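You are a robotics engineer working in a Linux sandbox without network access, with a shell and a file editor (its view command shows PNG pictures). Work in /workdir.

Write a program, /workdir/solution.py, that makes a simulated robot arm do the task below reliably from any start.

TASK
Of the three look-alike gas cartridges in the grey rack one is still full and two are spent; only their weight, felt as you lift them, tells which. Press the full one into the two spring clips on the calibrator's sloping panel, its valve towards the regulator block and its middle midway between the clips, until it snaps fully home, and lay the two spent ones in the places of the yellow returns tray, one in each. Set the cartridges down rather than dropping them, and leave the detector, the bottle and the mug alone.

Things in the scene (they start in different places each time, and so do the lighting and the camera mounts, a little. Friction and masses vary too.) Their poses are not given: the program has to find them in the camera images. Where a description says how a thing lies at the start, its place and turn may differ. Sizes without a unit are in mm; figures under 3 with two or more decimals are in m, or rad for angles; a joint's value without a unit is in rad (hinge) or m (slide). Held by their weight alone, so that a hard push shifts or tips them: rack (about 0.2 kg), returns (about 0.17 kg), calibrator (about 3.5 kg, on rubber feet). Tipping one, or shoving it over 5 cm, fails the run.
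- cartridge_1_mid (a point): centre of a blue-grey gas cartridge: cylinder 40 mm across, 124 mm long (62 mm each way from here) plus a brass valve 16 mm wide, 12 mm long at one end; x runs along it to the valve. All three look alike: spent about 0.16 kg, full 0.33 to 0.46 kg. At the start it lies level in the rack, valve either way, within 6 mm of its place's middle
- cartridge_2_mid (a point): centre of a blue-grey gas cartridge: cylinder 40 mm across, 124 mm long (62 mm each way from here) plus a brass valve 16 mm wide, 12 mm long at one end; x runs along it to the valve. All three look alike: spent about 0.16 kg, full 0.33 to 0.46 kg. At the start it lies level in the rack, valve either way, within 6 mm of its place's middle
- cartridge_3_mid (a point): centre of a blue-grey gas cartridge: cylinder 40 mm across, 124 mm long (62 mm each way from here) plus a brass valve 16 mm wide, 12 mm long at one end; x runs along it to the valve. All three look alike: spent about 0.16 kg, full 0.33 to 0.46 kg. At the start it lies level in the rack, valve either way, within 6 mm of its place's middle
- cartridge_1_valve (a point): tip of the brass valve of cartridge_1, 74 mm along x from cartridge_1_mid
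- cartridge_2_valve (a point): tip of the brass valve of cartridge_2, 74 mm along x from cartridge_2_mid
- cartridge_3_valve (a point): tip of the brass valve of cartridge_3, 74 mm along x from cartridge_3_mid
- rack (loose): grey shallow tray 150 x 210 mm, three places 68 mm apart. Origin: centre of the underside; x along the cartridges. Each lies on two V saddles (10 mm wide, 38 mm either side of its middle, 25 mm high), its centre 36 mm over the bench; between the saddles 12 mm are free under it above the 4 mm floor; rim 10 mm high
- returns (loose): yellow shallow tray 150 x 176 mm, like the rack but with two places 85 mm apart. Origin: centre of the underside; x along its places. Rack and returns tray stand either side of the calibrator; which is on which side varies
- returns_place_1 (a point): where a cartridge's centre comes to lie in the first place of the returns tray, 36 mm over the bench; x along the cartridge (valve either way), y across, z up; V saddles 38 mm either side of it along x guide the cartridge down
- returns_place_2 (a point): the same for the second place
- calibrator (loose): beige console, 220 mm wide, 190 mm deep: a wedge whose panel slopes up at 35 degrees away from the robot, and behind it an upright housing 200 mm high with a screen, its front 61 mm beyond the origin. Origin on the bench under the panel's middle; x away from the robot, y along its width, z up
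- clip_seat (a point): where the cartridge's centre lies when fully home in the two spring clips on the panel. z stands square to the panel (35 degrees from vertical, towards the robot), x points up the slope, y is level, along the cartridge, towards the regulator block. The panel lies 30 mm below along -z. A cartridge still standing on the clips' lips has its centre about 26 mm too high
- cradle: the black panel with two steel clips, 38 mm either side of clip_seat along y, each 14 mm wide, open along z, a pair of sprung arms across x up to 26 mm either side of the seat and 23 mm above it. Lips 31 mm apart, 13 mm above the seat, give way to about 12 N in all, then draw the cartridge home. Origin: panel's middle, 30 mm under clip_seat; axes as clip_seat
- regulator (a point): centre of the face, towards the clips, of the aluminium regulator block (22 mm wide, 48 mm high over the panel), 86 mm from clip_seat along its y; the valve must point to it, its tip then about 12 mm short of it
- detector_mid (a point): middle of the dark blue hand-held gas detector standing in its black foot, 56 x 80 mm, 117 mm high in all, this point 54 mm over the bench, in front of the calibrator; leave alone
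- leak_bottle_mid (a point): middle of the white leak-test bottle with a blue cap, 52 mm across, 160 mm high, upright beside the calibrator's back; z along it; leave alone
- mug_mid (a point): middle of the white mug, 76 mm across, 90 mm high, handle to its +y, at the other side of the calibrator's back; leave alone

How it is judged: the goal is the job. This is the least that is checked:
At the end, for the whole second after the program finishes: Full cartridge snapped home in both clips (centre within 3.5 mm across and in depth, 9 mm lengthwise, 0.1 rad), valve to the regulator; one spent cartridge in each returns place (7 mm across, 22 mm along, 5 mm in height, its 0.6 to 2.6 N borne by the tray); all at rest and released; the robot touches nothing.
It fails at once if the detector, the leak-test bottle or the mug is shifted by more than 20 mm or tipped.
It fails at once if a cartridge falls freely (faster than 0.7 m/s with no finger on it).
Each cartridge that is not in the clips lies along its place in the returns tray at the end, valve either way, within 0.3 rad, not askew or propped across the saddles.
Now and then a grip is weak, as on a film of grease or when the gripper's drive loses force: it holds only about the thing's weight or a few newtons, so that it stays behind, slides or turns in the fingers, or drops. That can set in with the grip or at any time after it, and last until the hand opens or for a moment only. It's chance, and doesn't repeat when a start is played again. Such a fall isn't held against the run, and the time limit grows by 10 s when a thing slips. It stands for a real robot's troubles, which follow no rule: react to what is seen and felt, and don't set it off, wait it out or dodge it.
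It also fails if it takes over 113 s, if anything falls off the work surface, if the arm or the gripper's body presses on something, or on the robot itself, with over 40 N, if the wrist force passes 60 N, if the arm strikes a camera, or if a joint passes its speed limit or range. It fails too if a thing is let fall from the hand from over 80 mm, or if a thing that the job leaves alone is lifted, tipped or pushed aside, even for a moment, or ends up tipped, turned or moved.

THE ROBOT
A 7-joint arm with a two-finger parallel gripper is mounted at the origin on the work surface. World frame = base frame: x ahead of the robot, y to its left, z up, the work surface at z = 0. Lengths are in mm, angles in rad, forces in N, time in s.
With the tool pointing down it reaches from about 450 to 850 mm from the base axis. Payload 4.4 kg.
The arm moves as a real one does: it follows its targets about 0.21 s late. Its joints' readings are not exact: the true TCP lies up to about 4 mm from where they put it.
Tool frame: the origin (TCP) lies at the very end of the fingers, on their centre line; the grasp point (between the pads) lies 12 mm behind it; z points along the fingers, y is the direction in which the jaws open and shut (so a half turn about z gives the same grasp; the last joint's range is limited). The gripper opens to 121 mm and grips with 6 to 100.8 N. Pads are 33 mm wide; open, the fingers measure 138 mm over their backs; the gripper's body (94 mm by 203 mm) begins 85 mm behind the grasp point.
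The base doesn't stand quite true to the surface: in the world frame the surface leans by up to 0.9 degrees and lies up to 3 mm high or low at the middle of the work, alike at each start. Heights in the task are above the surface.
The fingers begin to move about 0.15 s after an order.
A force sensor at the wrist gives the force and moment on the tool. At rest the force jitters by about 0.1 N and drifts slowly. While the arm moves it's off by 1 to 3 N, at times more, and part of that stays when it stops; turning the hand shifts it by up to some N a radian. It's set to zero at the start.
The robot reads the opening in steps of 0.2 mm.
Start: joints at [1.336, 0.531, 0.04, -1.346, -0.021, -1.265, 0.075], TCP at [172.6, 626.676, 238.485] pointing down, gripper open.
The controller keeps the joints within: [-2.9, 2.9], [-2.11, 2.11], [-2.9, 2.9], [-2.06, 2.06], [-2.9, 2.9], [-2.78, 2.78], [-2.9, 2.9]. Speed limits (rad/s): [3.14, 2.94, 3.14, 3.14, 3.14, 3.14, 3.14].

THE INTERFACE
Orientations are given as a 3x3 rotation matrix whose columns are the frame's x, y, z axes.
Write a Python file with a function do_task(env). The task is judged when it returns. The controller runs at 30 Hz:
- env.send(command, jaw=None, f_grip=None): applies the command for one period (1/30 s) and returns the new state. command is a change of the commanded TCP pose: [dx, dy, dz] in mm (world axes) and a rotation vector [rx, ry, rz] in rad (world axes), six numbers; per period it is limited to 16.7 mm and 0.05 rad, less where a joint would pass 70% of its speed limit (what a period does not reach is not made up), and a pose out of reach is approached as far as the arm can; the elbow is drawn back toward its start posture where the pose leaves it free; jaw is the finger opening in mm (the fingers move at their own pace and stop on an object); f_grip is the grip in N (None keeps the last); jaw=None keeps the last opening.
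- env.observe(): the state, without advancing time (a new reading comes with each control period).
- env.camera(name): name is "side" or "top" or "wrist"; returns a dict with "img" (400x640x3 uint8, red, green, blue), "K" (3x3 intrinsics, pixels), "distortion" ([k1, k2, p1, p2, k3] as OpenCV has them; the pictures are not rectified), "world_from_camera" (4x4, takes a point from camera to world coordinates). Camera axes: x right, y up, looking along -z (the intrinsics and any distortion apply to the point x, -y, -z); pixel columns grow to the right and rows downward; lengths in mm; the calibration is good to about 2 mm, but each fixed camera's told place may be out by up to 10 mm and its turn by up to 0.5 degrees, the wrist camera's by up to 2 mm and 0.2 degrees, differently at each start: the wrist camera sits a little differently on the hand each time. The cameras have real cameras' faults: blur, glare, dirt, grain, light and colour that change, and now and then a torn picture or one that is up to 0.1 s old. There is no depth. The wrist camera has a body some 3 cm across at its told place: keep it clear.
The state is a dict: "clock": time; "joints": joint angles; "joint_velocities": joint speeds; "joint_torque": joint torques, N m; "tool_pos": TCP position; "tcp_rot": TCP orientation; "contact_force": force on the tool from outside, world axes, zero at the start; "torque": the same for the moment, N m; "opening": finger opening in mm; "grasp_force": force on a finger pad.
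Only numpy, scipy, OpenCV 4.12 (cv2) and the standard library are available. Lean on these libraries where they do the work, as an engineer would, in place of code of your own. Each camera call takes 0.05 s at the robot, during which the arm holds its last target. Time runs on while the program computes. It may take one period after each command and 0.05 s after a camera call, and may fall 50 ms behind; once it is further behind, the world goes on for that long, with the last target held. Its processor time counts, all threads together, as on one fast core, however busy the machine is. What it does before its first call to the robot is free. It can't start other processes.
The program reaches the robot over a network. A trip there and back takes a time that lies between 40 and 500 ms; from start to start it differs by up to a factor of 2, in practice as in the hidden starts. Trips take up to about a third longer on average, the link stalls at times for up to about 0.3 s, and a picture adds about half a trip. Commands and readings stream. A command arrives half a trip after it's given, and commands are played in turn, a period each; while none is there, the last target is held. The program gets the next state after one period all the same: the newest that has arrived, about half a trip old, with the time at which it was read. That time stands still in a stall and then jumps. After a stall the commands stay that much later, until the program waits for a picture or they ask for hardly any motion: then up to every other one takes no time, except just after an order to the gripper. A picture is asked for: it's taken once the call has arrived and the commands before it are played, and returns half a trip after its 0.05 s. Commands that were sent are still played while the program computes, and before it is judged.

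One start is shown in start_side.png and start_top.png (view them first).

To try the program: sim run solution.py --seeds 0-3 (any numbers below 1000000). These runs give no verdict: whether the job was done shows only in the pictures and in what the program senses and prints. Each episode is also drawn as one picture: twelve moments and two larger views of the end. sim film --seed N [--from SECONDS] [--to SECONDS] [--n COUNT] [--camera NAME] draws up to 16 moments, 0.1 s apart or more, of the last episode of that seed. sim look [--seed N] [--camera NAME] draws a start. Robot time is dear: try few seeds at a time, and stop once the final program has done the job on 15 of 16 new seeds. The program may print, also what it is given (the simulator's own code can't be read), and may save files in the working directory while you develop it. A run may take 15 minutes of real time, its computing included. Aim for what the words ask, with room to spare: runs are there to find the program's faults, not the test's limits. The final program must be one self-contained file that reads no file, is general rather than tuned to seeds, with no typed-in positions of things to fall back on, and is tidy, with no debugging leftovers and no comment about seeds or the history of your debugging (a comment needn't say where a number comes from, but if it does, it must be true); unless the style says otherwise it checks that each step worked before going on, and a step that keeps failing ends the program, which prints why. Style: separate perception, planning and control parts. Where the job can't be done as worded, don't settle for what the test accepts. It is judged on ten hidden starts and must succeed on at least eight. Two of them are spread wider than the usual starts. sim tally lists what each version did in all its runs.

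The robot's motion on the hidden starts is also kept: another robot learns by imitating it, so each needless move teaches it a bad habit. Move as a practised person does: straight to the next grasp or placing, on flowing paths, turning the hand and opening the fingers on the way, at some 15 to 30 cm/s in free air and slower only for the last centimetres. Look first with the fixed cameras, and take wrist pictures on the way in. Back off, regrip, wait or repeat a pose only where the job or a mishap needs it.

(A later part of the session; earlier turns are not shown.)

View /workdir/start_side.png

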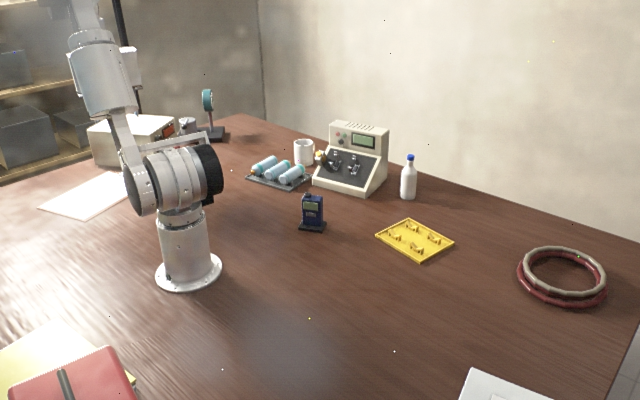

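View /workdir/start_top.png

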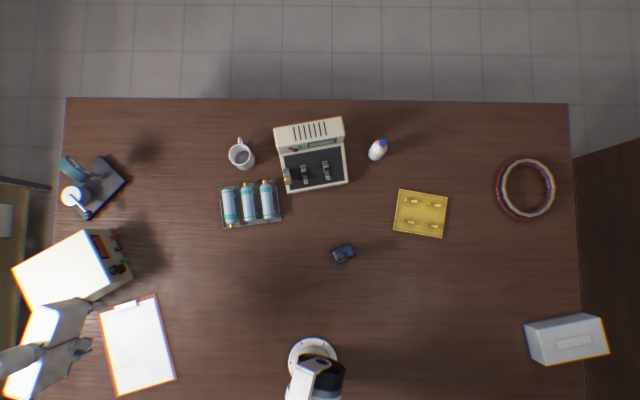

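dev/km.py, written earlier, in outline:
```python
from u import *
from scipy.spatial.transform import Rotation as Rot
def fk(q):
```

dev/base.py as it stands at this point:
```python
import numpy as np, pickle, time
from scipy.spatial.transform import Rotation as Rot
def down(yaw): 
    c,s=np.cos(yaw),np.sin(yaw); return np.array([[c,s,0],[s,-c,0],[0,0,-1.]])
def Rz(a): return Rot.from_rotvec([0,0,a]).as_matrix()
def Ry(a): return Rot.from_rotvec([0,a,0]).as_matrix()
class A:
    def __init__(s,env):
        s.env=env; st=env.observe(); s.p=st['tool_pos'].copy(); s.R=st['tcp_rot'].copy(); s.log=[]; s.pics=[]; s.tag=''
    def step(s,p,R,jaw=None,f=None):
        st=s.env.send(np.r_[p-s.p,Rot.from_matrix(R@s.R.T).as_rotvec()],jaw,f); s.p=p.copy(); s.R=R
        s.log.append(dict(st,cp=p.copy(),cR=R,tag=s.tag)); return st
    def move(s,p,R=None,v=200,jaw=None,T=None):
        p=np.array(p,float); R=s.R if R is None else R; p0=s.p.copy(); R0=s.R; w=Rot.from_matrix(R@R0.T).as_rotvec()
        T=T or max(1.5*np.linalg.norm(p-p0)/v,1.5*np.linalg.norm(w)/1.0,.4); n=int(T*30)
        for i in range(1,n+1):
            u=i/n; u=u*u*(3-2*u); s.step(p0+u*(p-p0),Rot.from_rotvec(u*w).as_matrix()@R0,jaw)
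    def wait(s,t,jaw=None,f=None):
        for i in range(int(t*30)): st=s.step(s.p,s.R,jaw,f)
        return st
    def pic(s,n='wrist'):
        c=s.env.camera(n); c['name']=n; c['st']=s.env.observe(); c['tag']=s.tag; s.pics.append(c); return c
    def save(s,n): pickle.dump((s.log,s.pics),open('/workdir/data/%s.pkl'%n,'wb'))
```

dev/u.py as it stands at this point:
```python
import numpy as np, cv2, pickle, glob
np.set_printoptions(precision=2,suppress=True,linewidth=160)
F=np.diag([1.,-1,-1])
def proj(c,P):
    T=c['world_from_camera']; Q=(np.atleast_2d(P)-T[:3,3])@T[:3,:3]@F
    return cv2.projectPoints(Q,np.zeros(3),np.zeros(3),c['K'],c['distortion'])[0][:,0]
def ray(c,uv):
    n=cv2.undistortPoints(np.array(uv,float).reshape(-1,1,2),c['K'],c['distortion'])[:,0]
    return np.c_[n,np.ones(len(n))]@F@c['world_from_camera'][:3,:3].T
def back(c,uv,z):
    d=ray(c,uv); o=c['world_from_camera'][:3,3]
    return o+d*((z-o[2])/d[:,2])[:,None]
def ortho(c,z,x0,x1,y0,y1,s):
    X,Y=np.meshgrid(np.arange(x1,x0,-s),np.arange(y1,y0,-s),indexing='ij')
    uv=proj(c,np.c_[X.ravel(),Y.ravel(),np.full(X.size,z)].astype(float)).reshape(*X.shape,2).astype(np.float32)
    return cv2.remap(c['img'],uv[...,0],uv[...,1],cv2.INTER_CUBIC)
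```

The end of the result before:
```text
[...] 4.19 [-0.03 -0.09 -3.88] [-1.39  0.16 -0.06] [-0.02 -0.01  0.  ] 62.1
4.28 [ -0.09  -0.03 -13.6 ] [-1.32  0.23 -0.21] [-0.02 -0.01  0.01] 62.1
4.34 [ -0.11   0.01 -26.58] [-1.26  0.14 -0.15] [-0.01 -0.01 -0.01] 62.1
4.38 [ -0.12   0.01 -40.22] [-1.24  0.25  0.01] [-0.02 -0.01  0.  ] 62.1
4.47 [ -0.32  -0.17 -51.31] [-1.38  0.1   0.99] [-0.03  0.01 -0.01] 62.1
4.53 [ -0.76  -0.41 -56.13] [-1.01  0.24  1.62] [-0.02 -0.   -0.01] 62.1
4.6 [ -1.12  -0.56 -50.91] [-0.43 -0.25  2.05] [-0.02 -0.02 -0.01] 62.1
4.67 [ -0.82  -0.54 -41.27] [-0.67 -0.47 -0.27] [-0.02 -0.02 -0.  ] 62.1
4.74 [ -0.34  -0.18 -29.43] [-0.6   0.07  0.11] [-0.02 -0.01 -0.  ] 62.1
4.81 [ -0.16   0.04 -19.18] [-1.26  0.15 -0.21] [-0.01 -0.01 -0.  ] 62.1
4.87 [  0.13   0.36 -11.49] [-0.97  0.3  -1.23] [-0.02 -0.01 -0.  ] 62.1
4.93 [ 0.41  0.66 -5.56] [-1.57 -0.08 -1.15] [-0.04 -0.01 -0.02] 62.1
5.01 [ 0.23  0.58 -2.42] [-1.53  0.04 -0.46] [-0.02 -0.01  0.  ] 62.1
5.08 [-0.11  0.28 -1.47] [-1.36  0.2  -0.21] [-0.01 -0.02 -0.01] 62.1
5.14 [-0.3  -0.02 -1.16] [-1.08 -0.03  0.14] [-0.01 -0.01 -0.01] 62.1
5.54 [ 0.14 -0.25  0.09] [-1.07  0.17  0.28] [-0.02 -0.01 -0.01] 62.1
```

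```bash
cd /workdir/dev; cat > k2.py <<'E'
from km import *
from base import down,Rz,Ry
def go(q,p,R,n=25):
    p0,R0,_=fk(q); w=Rot.from_matrix(R@R0.T).as_rotvec()
    for i in range(1,n+1): q=step(q,p0+(p-p0)*i/n,Rot.from_rotvec(w*i/n).as_matrix()@R0,.1)
    for i in range(10): q=step(q,p,R,.1)
    return q,np.linalg.norm(fk(q)[0]-p)
for sg in (1,-1):
  q1,_=go(Q0,np.array([500,300*sg,200.]),down(0))
  for z in (28,100,170):
    for r in (360,400,430,460,500):
        p=np.array([r*np.cos(.6),sg*r*np.sin(.6),z]); q,e=go(q1,p,down(0)); print(sg,z,r,q,round(e,1),round(np.hypot(r,z+376-287)))
q1,_=go(Q0,np.array([500,0,200.]),down(0))
for x in (580,640,720):
  for t in (.35,.45,.61):
    for yaw in (-.25,.25):
      for s in (1,-1):
        C=Rz(yaw); o=np.array([x,0,100.]); n=C@Ry(-.611)@[0,0,1]; R=C@Ry(-t)@down(s*np.pi/2)
        q,e=go(q1,o+70*n,R); q2,e2=go(q,o-8*n,R); print(x,t,yaw,s,q,round(e,1),q2,round(e2,1))
E
python3 k2.py
```

```text
1 28 360 [-2.22 -2.11  0.42 -2.06 -1.49  2.78  2.38] 162.4 379
1 28 400 [ 1.18  0.69 -0.72 -2.06  0.74 -0.67 -0.04] 0.0 417
1 28 430 [ 0.98  0.58 -0.4  -2.06  0.4  -0.58  0.3 ] 0.0 446
1 28 460 [ 0.95  0.6  -0.37 -1.99  0.36 -0.61  0.34] 0.0 475
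1 28 500 [ 0.92  0.64 -0.35 -1.89  0.34 -0.66  0.36] 0.0 514
1 100 360 [ 1.41  0.67 -1.05 -2.06  0.78 -0.87 -0.09] 0.0 407
1 100 400 [ 1.11  0.44 -0.54 -2.06  0.33 -0.73  0.37] 0.0 442
1 100 430 [ 1.03  0.45 -0.44 -2.01  0.28 -0.75  0.42] 0.0 470
1 100 460 [ 0.99  0.49 -0.42 -1.94  0.28 -0.78  0.42] 0.0 497
1 100 500 [ 0.96  0.54 -0.4  -1.84  0.27 -0.82  0.42] 0.0 535
1 170 360 [ 1.27  0.27 -0.65 -2.06  0.21 -0.88  0.5 ] 0.0 443
1 170 400 [ 1.1   0.29 -0.48 -2.    0.17 -0.9   0.53] 0.0 477
1 170 430 [ 1.06  0.34 -0.47 -1.93  0.19 -0.92  0.5 ] 0.0 502
1 170 460 [ 1.02  0.38 -0.45 -1.86  0.2  -0.94  0.49] 0.0 528
1 170 500 [ 0.98  0.44 -0.42 -1.77  0.21 -0.98  0.48] 0.0 563
-1 28 360 [-2.9  -2.11  0.89 -2.06 -1.39  2.37  1.56] 220.0 379
-1 28 400 [-0.02  0.69 -0.72 -2.06  0.74 -0.67 -1.24] 0.0 417
-1 28 430 [-0.22  0.58 -0.4  -2.06  0.4  -0.58 -0.9 ] 0.0 446
-1 28 460 [-0.3   0.57 -0.29 -2.01  0.28 -0.59 -0.79] 0.0 475
-1 28 500 [-0.33  0.62 -0.28 -1.91  0.27 -0.65 -0.78] 0.0 514
-1 100 360 [ 0.21  0.67 -1.05 -2.06  0.78 -0.87 -1.29] 0.0 407
-1 100 400 [-0.09  0.44 -0.54 -2.06  0.33 -0.73 -0.83] 0.0 442
-1 100 430 [-0.18  0.45 -0.44 -2.01  0.27 -0.74 -0.78] 0.0 470
-1 100 460 [-0.21  0.48 -0.41 -1.94  0.27 -0.77 -0.78] 0.0 497
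-1 100 500 [-0.25  0.53 -0.38 -1.84  0.26 -0.82 -0.77] 0.0 535
-1 170 360 [ 0.07  0.27 -0.65 -2.06  0.21 -0.88 -0.7 ] 0.0 443
-1 170 400 [-0.03  0.32 -0.58 -1.98  0.22 -0.9  -0.72] 0.0 477
-1 170 430 [-0.09  0.36 -0.54 -1.92  0.23 -0.92 -0.74] 0.0 502
-1 170 460 [-0.14  0.4  -0.5  -1.85  0.24 -0.95 -0.74] 0.0 528
-1 170 500 [-0.2   0.46 -0.46 -1.76  0.24 -0.98 -0.74] 0.0 563
580 0.35 -0.25 1 [ 0.44  0.32 -0.3  -2.06 -0.1  -0.45 -1.07] 0.0 [ 0.26  0.46 -0.15 -2.06 -0.2  -0.31 -1.  ] 0.0
580 0.35 -0.25 -1 [ 0.84  0.62 -0.97 -1.89  0.73 -0.62  1.33] 0.0 [ 0.66  0.72 -0.81 -1.86  0.83 -0.53  1.21] 0.0
580 0.35 0.25 1 [ 0.02  0.26 -0.04 -2.06  0.21 -0.49 -2.01] 0.0 [-0.06  0.4   0.1  -2.06  0.11 -0.34 -1.9 ] 0.0
580 0.35 0.25 -1 [ 0.48  0.45 -0.68 -1.92  0.7  -0.63  0.69] 0.0 [ 0.38  0.58 -0.55 -1.89  0.82 -0.54  0.6 ] 0.0
580 0.45 -0.25 1 [ 0.77  0.44 -0.69 -2.06  0.28 -0.33 -1.38] 0.0 [ 0.51  0.53 -0.44 -2.06  0.22 -0.18 -1.36] 0.0
580 0.45 -0.25 -1 [ 0.91  0.61 -0.99 -1.98  0.82 -0.47  1.26] 0.0 [ 0.68  0.68 -0.78 -1.95  0.95 -0.36  1.11] 0.0
580 0.45 0.25 1 [ 0.23  0.3  -0.35 -2.06  0.61 -0.43 -2.41] 0.0 [ 0.05  0.42 -0.1  -2.06  0.64 -0.27 -2.43] 0.0
580 0.45 0.25 -1 [ 0.43  0.4  -0.62 -2.    0.84 -0.52  0.53] 0.0 [ 0.29  0.52 -0.46 -1.98  1.01 -0.43  0.37] 0.0
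580 0.61 -0.25 1 [ 1.04  0.88 -1.35 -2.06  1.56 -0.63 -2.51] 8.9 [ 0.74  0.72 -0.89 -2.05  1.68 -0.3  -2.75] 0.0
580 0.61 -0.25 -1 [ 1.03  1.04 -1.49 -2.06  1.65 -0.84  0.59] 9.8 [ 0.68  0.65 -0.78 -2.06  1.66 -0.22  0.38] 0.0
580 0.61 0.25 1 [ 0.35  0.33 -0.57 -2.06  1.1  -0.45 -2.9 ] 27.3 [-0.02  0.4  -0.08 -2.06  1.07 -0.25 -2.9 ] 39.3
580 0.61 0.25 -1 [ 0.65  0.88 -1.36 -2.06  1.68 -1.13 -0.18] 1.6 [ 0.4   0.65 -0.78 -2.06  1.69 -0.66 -0.3 ] 0.0
640 0.35 -0.25 1 [ 0.3   0.39 -0.17 -1.94 -0.14 -0.5  -1.06] 0.0 [ 0.18  0.52 -0.07 -1.92 -0.25 -0.39 -0.98] 0.0
640 0.35 -0.25 -1 [ 0.73  0.68 -0.89 -1.76  0.7  -0.66  1.37] 0.0 [ 0.59  0.78 -0.77 -1.72  0.77 -0.58  1.29] 0.0
640 0.35 0.25 1 [-0.07  0.34  0.07 -1.95  0.12 -0.52 -1.92] 0.0 [-0.2   0.46  0.28 -1.97 -0.14 -0.39 -1.66] 0.0
640 0.35 0.25 -1 [ 0.41  0.53 -0.62 -1.78  0.69 -0.68  0.73] 0.0 [ 0.34  0.65 -0.52 -1.74  0.77 -0.6   0.69] 0.0
640 0.45 -0.25 1 [ 0.39  0.37 -0.24 -2.04 -0.29 -0.33 -0.89] 0.0 [ 0.28  0.52 -0.18 -2.02 -0.41 -0.2  -0.79] 0.0
640 0.45 -0.25 -1 [ 0.79  0.67 -0.92 -1.85  0.79 -0.52  1.3 ] 0.0 [ 0.63  0.75 -0.76 -1.8   0.88 -0.43  1.19] 0.0
640 0.45 0.25 1 [-0.19  0.29  0.2  -2.06  0.16 -0.37 -1.97] 0.0 [-0.22  0.44  0.29 -2.06 -0.09 -0.22 -1.72] 0.0
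640 0.45 0.25 -1 [ 0.37  0.48 -0.58 -1.87  0.82 -0.57  0.58] 0.0 [ 0.28  0.6  -0.45 -1.83  0.93 -0.48  0.49] 0.0
640 0.61 -0.25 1 [ 0.76  0.52 -0.67 -2.06  0.35 -0.11 -1.41] 0.0 [ 0.54  0.62 -0.46 -2.06  0.16  0.04 -1.25] 0.0
640 0.61 -0.25 -1 [ 0.84  0.62 -0.88 -1.98  0.97 -0.26  1.13] 0.0 [ 0.56  0.65 -0.58 -1.95  1.08 -0.1   0.96] 0.0
640 0.61 0.25 1 [ 0.01  0.33 -0.16 -2.06  1.   -0.32 -2.84] 0.0 [-0.24  0.45  0.2  -2.06  1.03 -0.12 -2.9 ] 3.2
640 0.61 0.25 -1 [ 0.24  0.41 -0.47 -2.    1.2  -0.44  0.14] 0.0 [ 0.24  0.6  -0.51 -1.95  1.51 -0.48 -0.14] 0.0
720 0.35 -0.25 1 [ 0.21  0.49 -0.1  -1.75 -0.15 -0.58 -1.08] 0.0 [ 0.13  0.62 -0.02 -1.71 -0.23 -0.5  -1.02] 0.0
720 0.35 -0.25 -1 [ 0.6   0.75 -0.8  -1.57  0.64 -0.73  1.44] 0.0 [ 0.5   0.86 -0.71 -1.51  0.69 -0.66  1.4 ] 0.0
720 0.35 0.25 1 [-0.12  0.45  0.15 -1.77  0.03 -0.59 -1.83] 0.0 [-0.19  0.57  0.29 -1.75 -0.17 -0.5  -1.65] 0.0
720 0.35 0.25 -1 [ 0.33  0.63 -0.56 -1.59  0.65 -0.75  0.81] 0.0 [ 0.28  0.75 -0.47 -1.54  0.69 -0.67  0.8 ] 0.0
720 0.45 -0.25 1 [ 0.28  0.47 -0.15 -1.86 -0.26 -0.41 -0.95] 0.0 [ 0.19  0.61 -0.09 -1.82 -0.36 -0.32 -0.87] 0.0
720 0.45 -0.25 -1 [ 0.67  0.74 -0.84 -1.66  0.73 -0.59  1.37] 0.0 [ 0.55  0.84 -0.73 -1.6   0.79 -0.51  1.31] 0.0
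720 0.45 0.25 1 [-0.22  0.4   0.26 -1.89  0.02 -0.43 -1.83] 0.0 [-0.28  0.54  0.39 -1.89 -0.32 -0.31 -1.53] 0.0
720 0.45 0.25 -1 [ 0.31  0.59 -0.53 -1.68  0.77 -0.63  0.67] 0.0 [ 0.25  0.7  -0.43 -1.63  0.82 -0.54  0.64] 0.0
720 0.61 -0.25 1 [ 0.5   0.52 -0.41 -2.   -0.47 -0.11 -0.67] 0.0 [ 0.44  0.69 -0.41 -1.94 -0.48  0.01 -0.65] 0.0
720 0.61 -0.25 -1 [ 0.73  0.72 -0.84 -1.8   0.9  -0.34  1.22] 0.0 [ 0.57  0.79 -0.66 -1.75  0.99 -0.24  1.1 ] 0.0
720 0.61 0.25 1 [-0.38  0.36  0.42 -2.06  0.08 -0.16 -1.92] 0.0 [-0.27  0.53  0.32 -2.06 -0.57  0.02 -1.3 ] 0.0
720 0.61 0.25 -1 [ 0.2   0.51 -0.42 -1.83  1.07 -0.46  0.31] 0.0 [ 0.13  0.64 -0.31 -1.78  1.21 -0.39  0.18] 0.0
```

```bash
cd /workdir/dev; python3 -c "
from u import *
l,p=pickle.load(open('../data/ex1.pkl','rb'))
g=lambda c,x,y:cv2.resize(((c['img'][y:y+270,x:x+320,::-1]/255.)**.5*255).astype(np.uint8),None,fx=3,fy=3,interpolation=cv2.INTER_CUBIC)
cv2.imwrite('../m0.png',np.vstack([np.hstack([g(p[6],190,20),g(p[9],100,20)]),np.hstack([g(p[3],160,20),g(p[11],160,20)])]))"
```

View /workdir/m0.png

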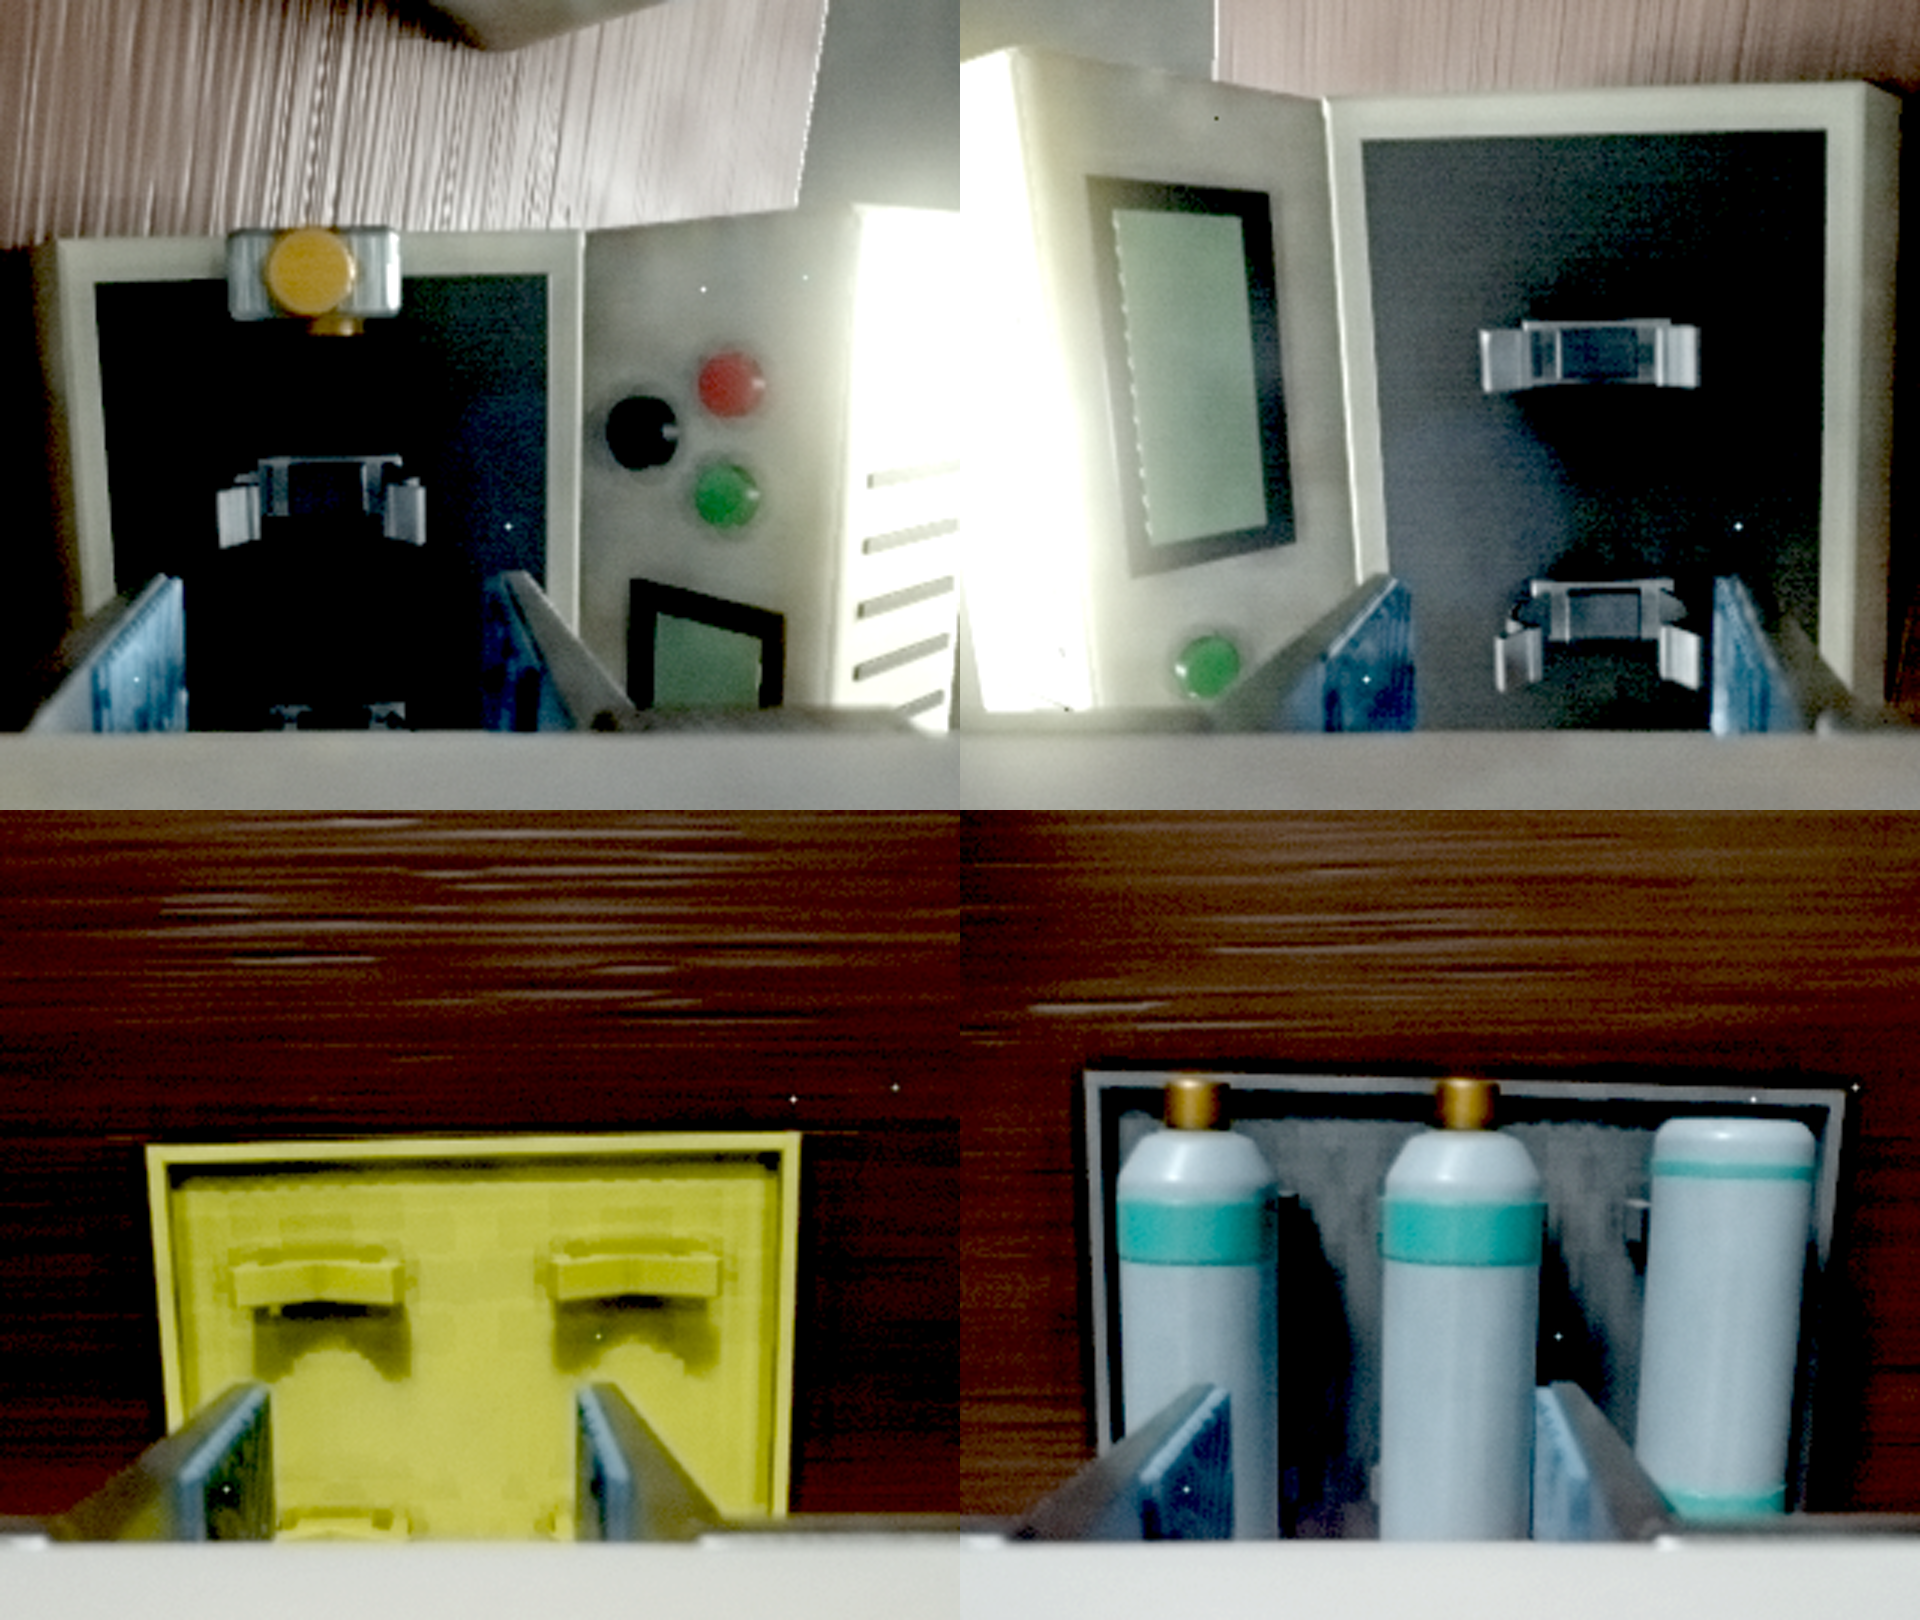

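```bash
cd /workdir/dev; cat > meas.py <<'E'
from u import *
from base import Rz,Ry
from scipy.optimize import least_squares
from scipy.ndimage import map_coordinates
l,p=pickle.load(open('../data/ex1.pkl','rb'))
px=lambda X,Y,x0:(x0+(X+.5)/3-.5,20+(Y+.5)/3-.5)
# obs: view, uv, function of dims
def mk(v):
    x,y,yaw,h,a,b,a0,a1,bw,sy0,sy1,sz0,sz1,xs=v
    C=Rz(yaw); o=np.array([x,y,0]); S=Ry(-np.radians(35))
    pan=lambda u,w,d=0:o+C@(np.array([0,0,h])+S@[u,w,d]); W=lambda *q:o+C@q
    return pan,W
def res(v):
    x,y,yaw,h,a,b,a0,a1,bw,sy0,sy1,sz0,sz1,xs=v; pan,W=mk(v)
    O=[(6,px(96,283,190),pan(-a,b)),(6,px(548,274,190),pan(a,b)),(6,px(58,240,190),pan(a0,bw)),(6,px(584,232,190),pan(a1,bw)),
    (9,px(403,141,100),pan(a,-b)),(9,px(867,129,100),pan(-a,-b)),(9,px(365,98,100),pan(a1,-bw)),(9,px(902,83,100),pan(a0,-bw)),
    (9,px(127,176,100),W(xs,sy0,sz1)),(9,px(308,194,100),W(xs,sy0,sz0)),(9,px(335,541,100),W(xs,sy1,sz0)),(9,px(173,577,100),W(xs,sy1,sz1)),
    (6,px(633,577,190),W(xs,sy1,sz0)),(6,px(785,615,190),W(xs,sy1,sz1)),
    (4,(246,150),pan(a0,bw)),(4,(428,116),pan(a0,-bw)),(4,(203,26),pan(a1,bw)),(7,(223,126),pan(a1,bw)),(7,(429,123),pan(a1,-bw))]
    return np.concatenate([proj(p[i],P)[0]-uv for i,uv,P in O])
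r=least_squares(res,[630,35,.17,70,60,100,-70,70,110,-90,10,130,170,60],loss='soft_l1'); print(r.x,r.fun)
pan,W=mk(r.x); ims=[]
for i,d in ((5,0),(8,0),(9,0),(6,53),(9,53),(7,53)):
    U,V=np.meshgrid(np.arange(90,-90,-1/3),np.arange(120,-120,-1/3),indexing='ij')
    P=pan(0,0,d)+U.reshape(-1,1)*(pan(1,0)-pan(0,0))+V.reshape(-1,1)*(pan(0,1)-pan(0,0))
    uv=proj(p[i],P).reshape(*U.shape,2).astype(np.float32); im=((cv2.remap(p[i]['img'],uv[...,0],uv[...,1],cv2.INTER_CUBIC)[...,::-1]/255.)**.5*255).astype(np.uint8).copy()
    for u in (-26,0,26): cv2.line(im,(0,270+3*u),(720,270+3*u),(0,0,255))
    for u in (-86,-45,-31,31,45): cv2.line(im,(360+3*u,0),(360+3*u,540),(0,0,255))
    ims.append(im)
cv2.imwrite('../m0.png',np.vstack([np.hstack(ims[:3]),np.hstack(ims[3:])]))
ims=[]
for i,z in ((10,56),(11,56),(11,36)):
    im=((ortho(p[i],z,280,470,-380,-150,1/3)[...,::-1]/255.)**.5*255).astype(np.uint8).copy()
    for x in range(280,470,10): cv2.line(im,(0,(470-x)*3),(690,(470-x)*3),(0,0,255)); cv2.putText(im,str(x),(0,(470-x)*3),0,.4,(255,255,255))
    ims.append(im)
cv2.imwrite('../m1.png',np.hstack(ims))
E
python3 meas.py
```

View /workdir/m0.png

View /workdir/m1.png

```text
[646.16  18.85   0.2   71.06  64.26  95.85 -73.79  74.17 107.97 -79.87  11.94 140.66 189.06  56.28] [ 0.94  0.22  1.73 -1.78  1.15  0.21  1.51 -2.96  2.24  0.95  0.87 -0.16  2.09  0.54  0.66 -0.43  0.56 -0.18  0.28  0.12  1.01  0.4   0.46 -0.13  3.96  0.13
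  4.28  0.27  6.1   1.59  1.76 -1.18  0.83  0.75  0.43 -0.08  0.03 -3.6 ]
```

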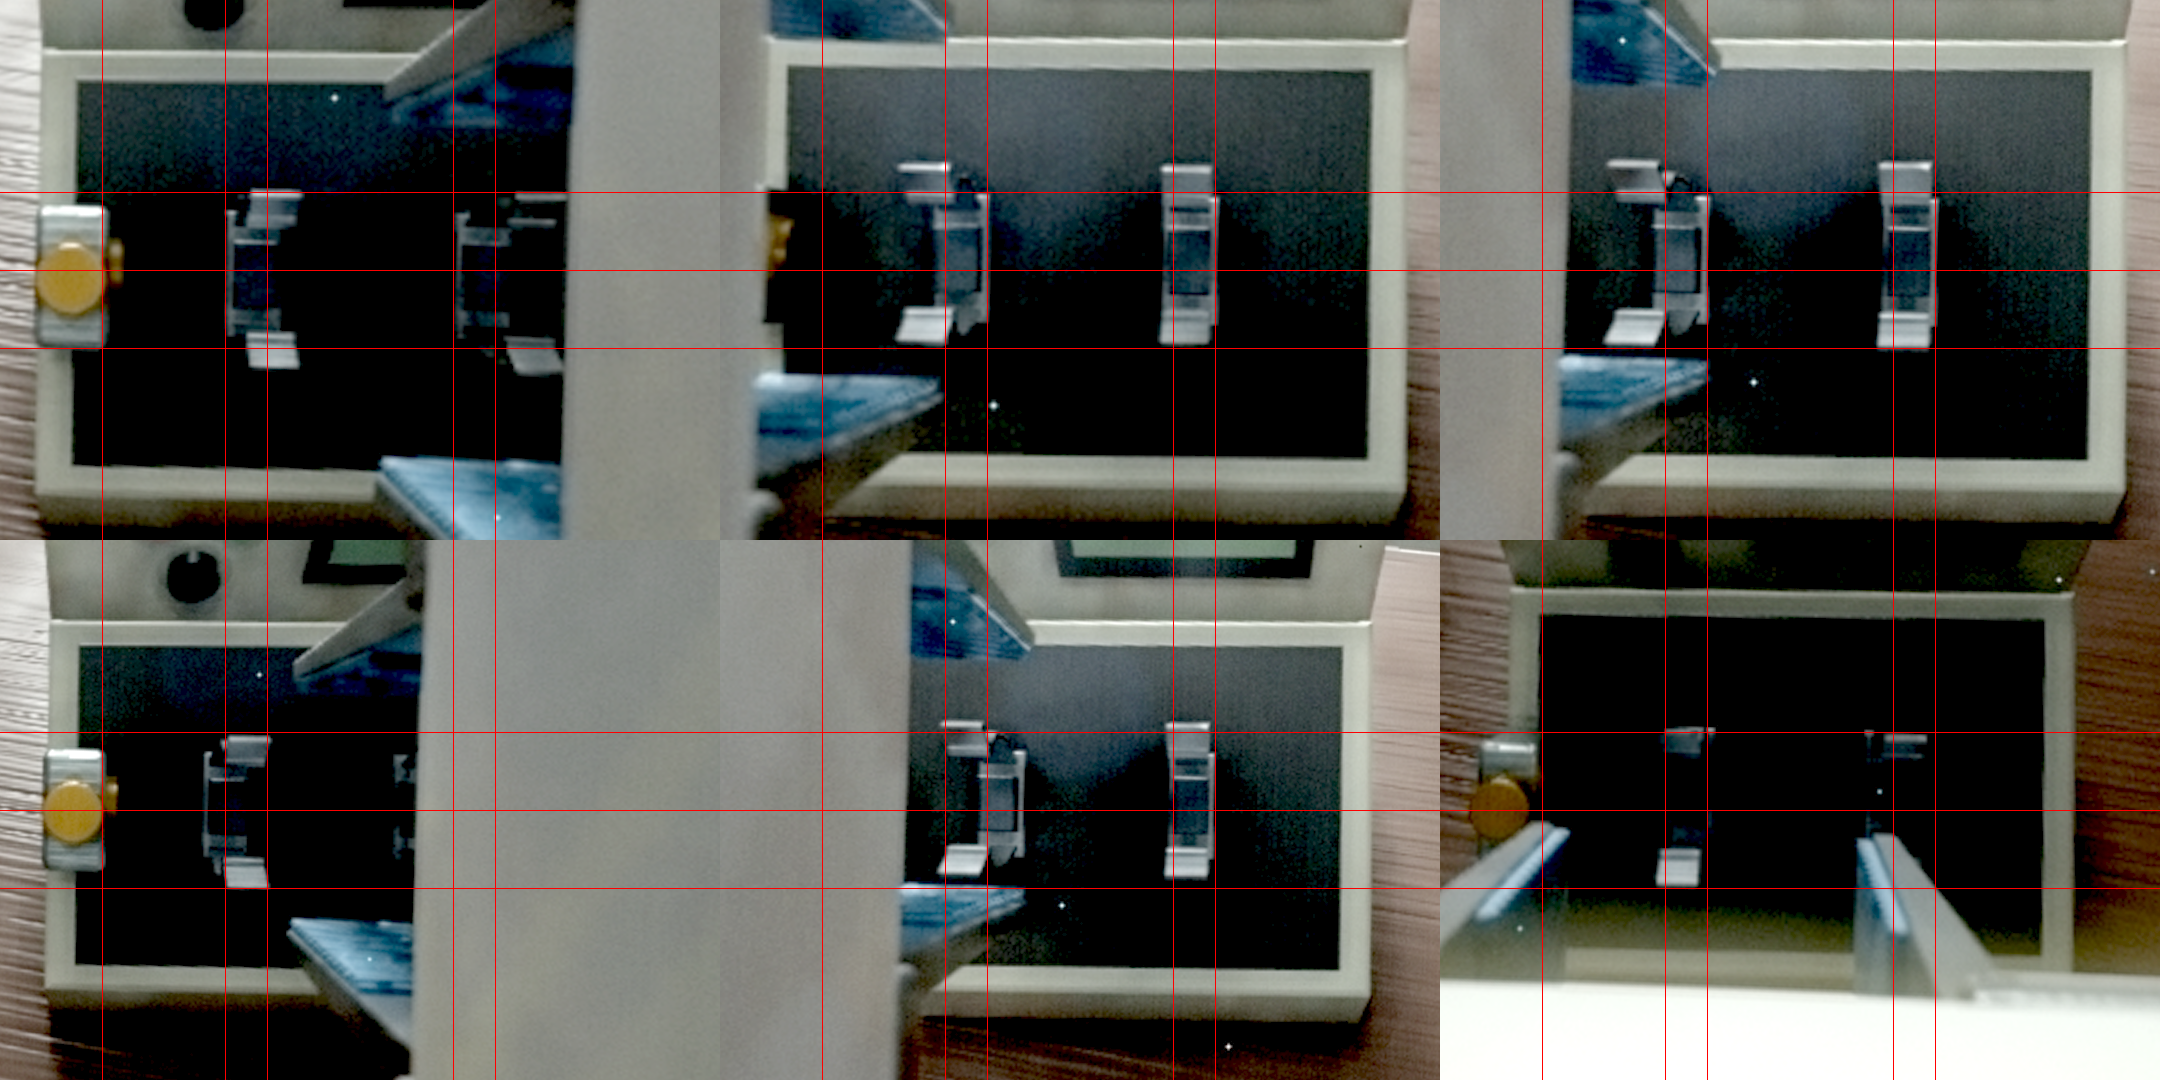

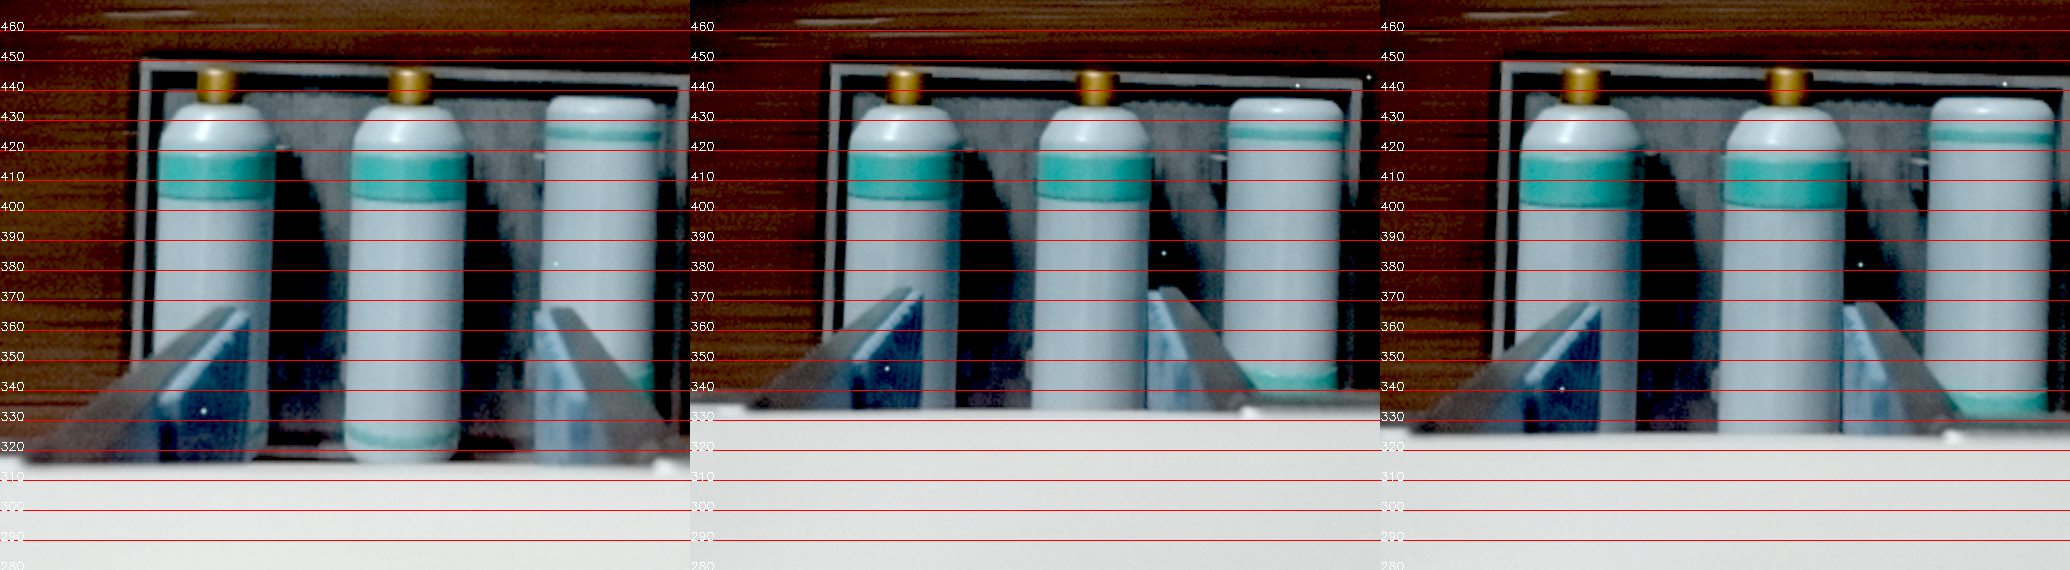

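```bash
cd /workdir; cat dev/base.py > dev/ex2.py; cat >> dev/ex2.py <<'E'
def do_task(env):
    a=A(env)
    a.move([480,200,220],down(0),jaw=62,v=300); a.move([373,-285,130],down(-.02),v=300)
    def F(): return np.mean([s['contact_force'] for s in a.log[-6:]],0).round(2)
    for k,(x,y) in enumerate([(375,-352),(373,-285)]):
        a.move([x,y,100]); a.tag='down'; a.move([x,y,28],v=120); a.tag='pre'; a.wait(.7); f0=F()
        a.tag='close'; a.wait(1.0,30,40); f1=F(); print('closed',f0,f1,a.log[-1]['opening'],a.log[-1]['grasp_force'])
        for h,T in ((12,.5),(35,.5)):
            a.tag='lift'; a.move([x,y,28+h],T=T); a.wait(1); print(h,F()-f0)
        a.pic()
        if k==0:
            a.tag='set'; a.move([x,y,33],T=.6)
            while a.log[-1]['contact_force'][2]<f0[2]+4 and a.p[2]>18: a.step(a.p-[0,0,.25],a.R)
            a.wait(.8); a.tag='open'; a.wait(.8,62); print(F()-f0); a.move([x,y,100])
    a.tag='go'; a.move([400,-270,170])
    C=Rz(.2); n=C@Ry(-.611)@[0,0,1]; o=np.array([646,19,71.])+30*n; R=C@Ry(-.38)@down(np.pi/2-.0); g=R[:,2]*8
    a.move(o+g+70*n,R); a.wait(.6); a.pic(); print(a.log[-1]['joints'])
    a.move(o+g+36*n,R); a.wait(.6); a.pic(); f0=F(); a.tag='press'
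    while (a.log[-1]['contact_force']-f0)@n<22 and (a.p-o-g)@n>-6: a.step(a.p-n*.4,a.R)
    a.wait(.7); a.pic(); a.tag='open2'; a.wait(.8,62); a.pic(); a.move(o+g+70*n); a.wait(.5); a.pic()
    a.save('ex2')
E
sim run dev/ex2.py --seeds 1; cd dev; python3 -c "
from u import *
from base import *
l,p=pickle.load(open('../data/ex2.pkl','rb'))
ims=[c['img'][...,::-1] for c in p]; ims+=[ims[0]*0]*2
cv2.imwrite('../m0.png',np.vstack([np.hstack(ims[r*3:r*3+3]) for r in range(3)]))
C=Rz(.2); n=C@Ry(-.611)@[0,0,1]; o=np.array([646,19,71.])+30*n; R=C@Ry(-.38)@down(np.pi/2-.0); g=R[:,2]*8; S=C@Ry(-.611)
k=0
for s in l[::2]:
  if s['tag'] in('press','open2'): print(s['tag'],'%.2f'%s['clock'],'%.1f'%((s['cp']-o-g)@n),(s['tool_pos']-o-g)@S,s['contact_force']@S,s['torque']@S,'%.1f %.1f'%(s['opening'],s['grasp_force']))
  elif s['tag'] in ('pre','close','lift','set','open') and k<120: k+=1;print(s['tag'],'%.2f %.1f %.1f'%(s['clock'],s['cp'][2],s['tool_pos'][2]),s['contact_force'],s['torque'],'%.1f %.1f'%(s['opening'],s['grasp_force']),s['joint_torque'][[1,3,5]])
"
```

View /workdir/m0.png

```text
seed 1: stopped at 31.60 s: the force at the wrist passed 60 N (31.6 s)
  peaks (forces smoothed over 0.04 s; joint_speed as a share of its limit): {'wrist_N': 60.83, 'joint_speed': 0.24}
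  printed:
    closed [-1.22  0.15  0.11] [-1.26 -0.56 -0.62] 39.123 39.99998958703145
    12 [-0.04 -0.11 -1.68]
    35 [ 0.   -0.07 -1.61]
    [ 0.03 -0.05 -0.06]
    closed [-1.15  0.02 -0.02] [-0.83 -1.12  1.73] 39.123 40.00001845182851
    12 [-0.16 -0.02 -1.8 ]
    35 [-0.15  0.   -1.63]
    [-0.01770804  0.32544964  0.07256268 -2.02273706  0.08214459 -0.41951079
     -1.79193052]
seed 1 drawn, picture: /workdir/pics/film_4_1.png
1 run
Traceback (most recent call last):
  File "<string>", line 4, in <module>
    l,p=pickle.load(open('../data/ex2.pkl','rb'))
                    ~~~~^^^^^^^^^^^^^^^^^^^^^^^^
FileNotFoundError: [Errno 2] No such file or directory: '../data/ex2.pkl'
```

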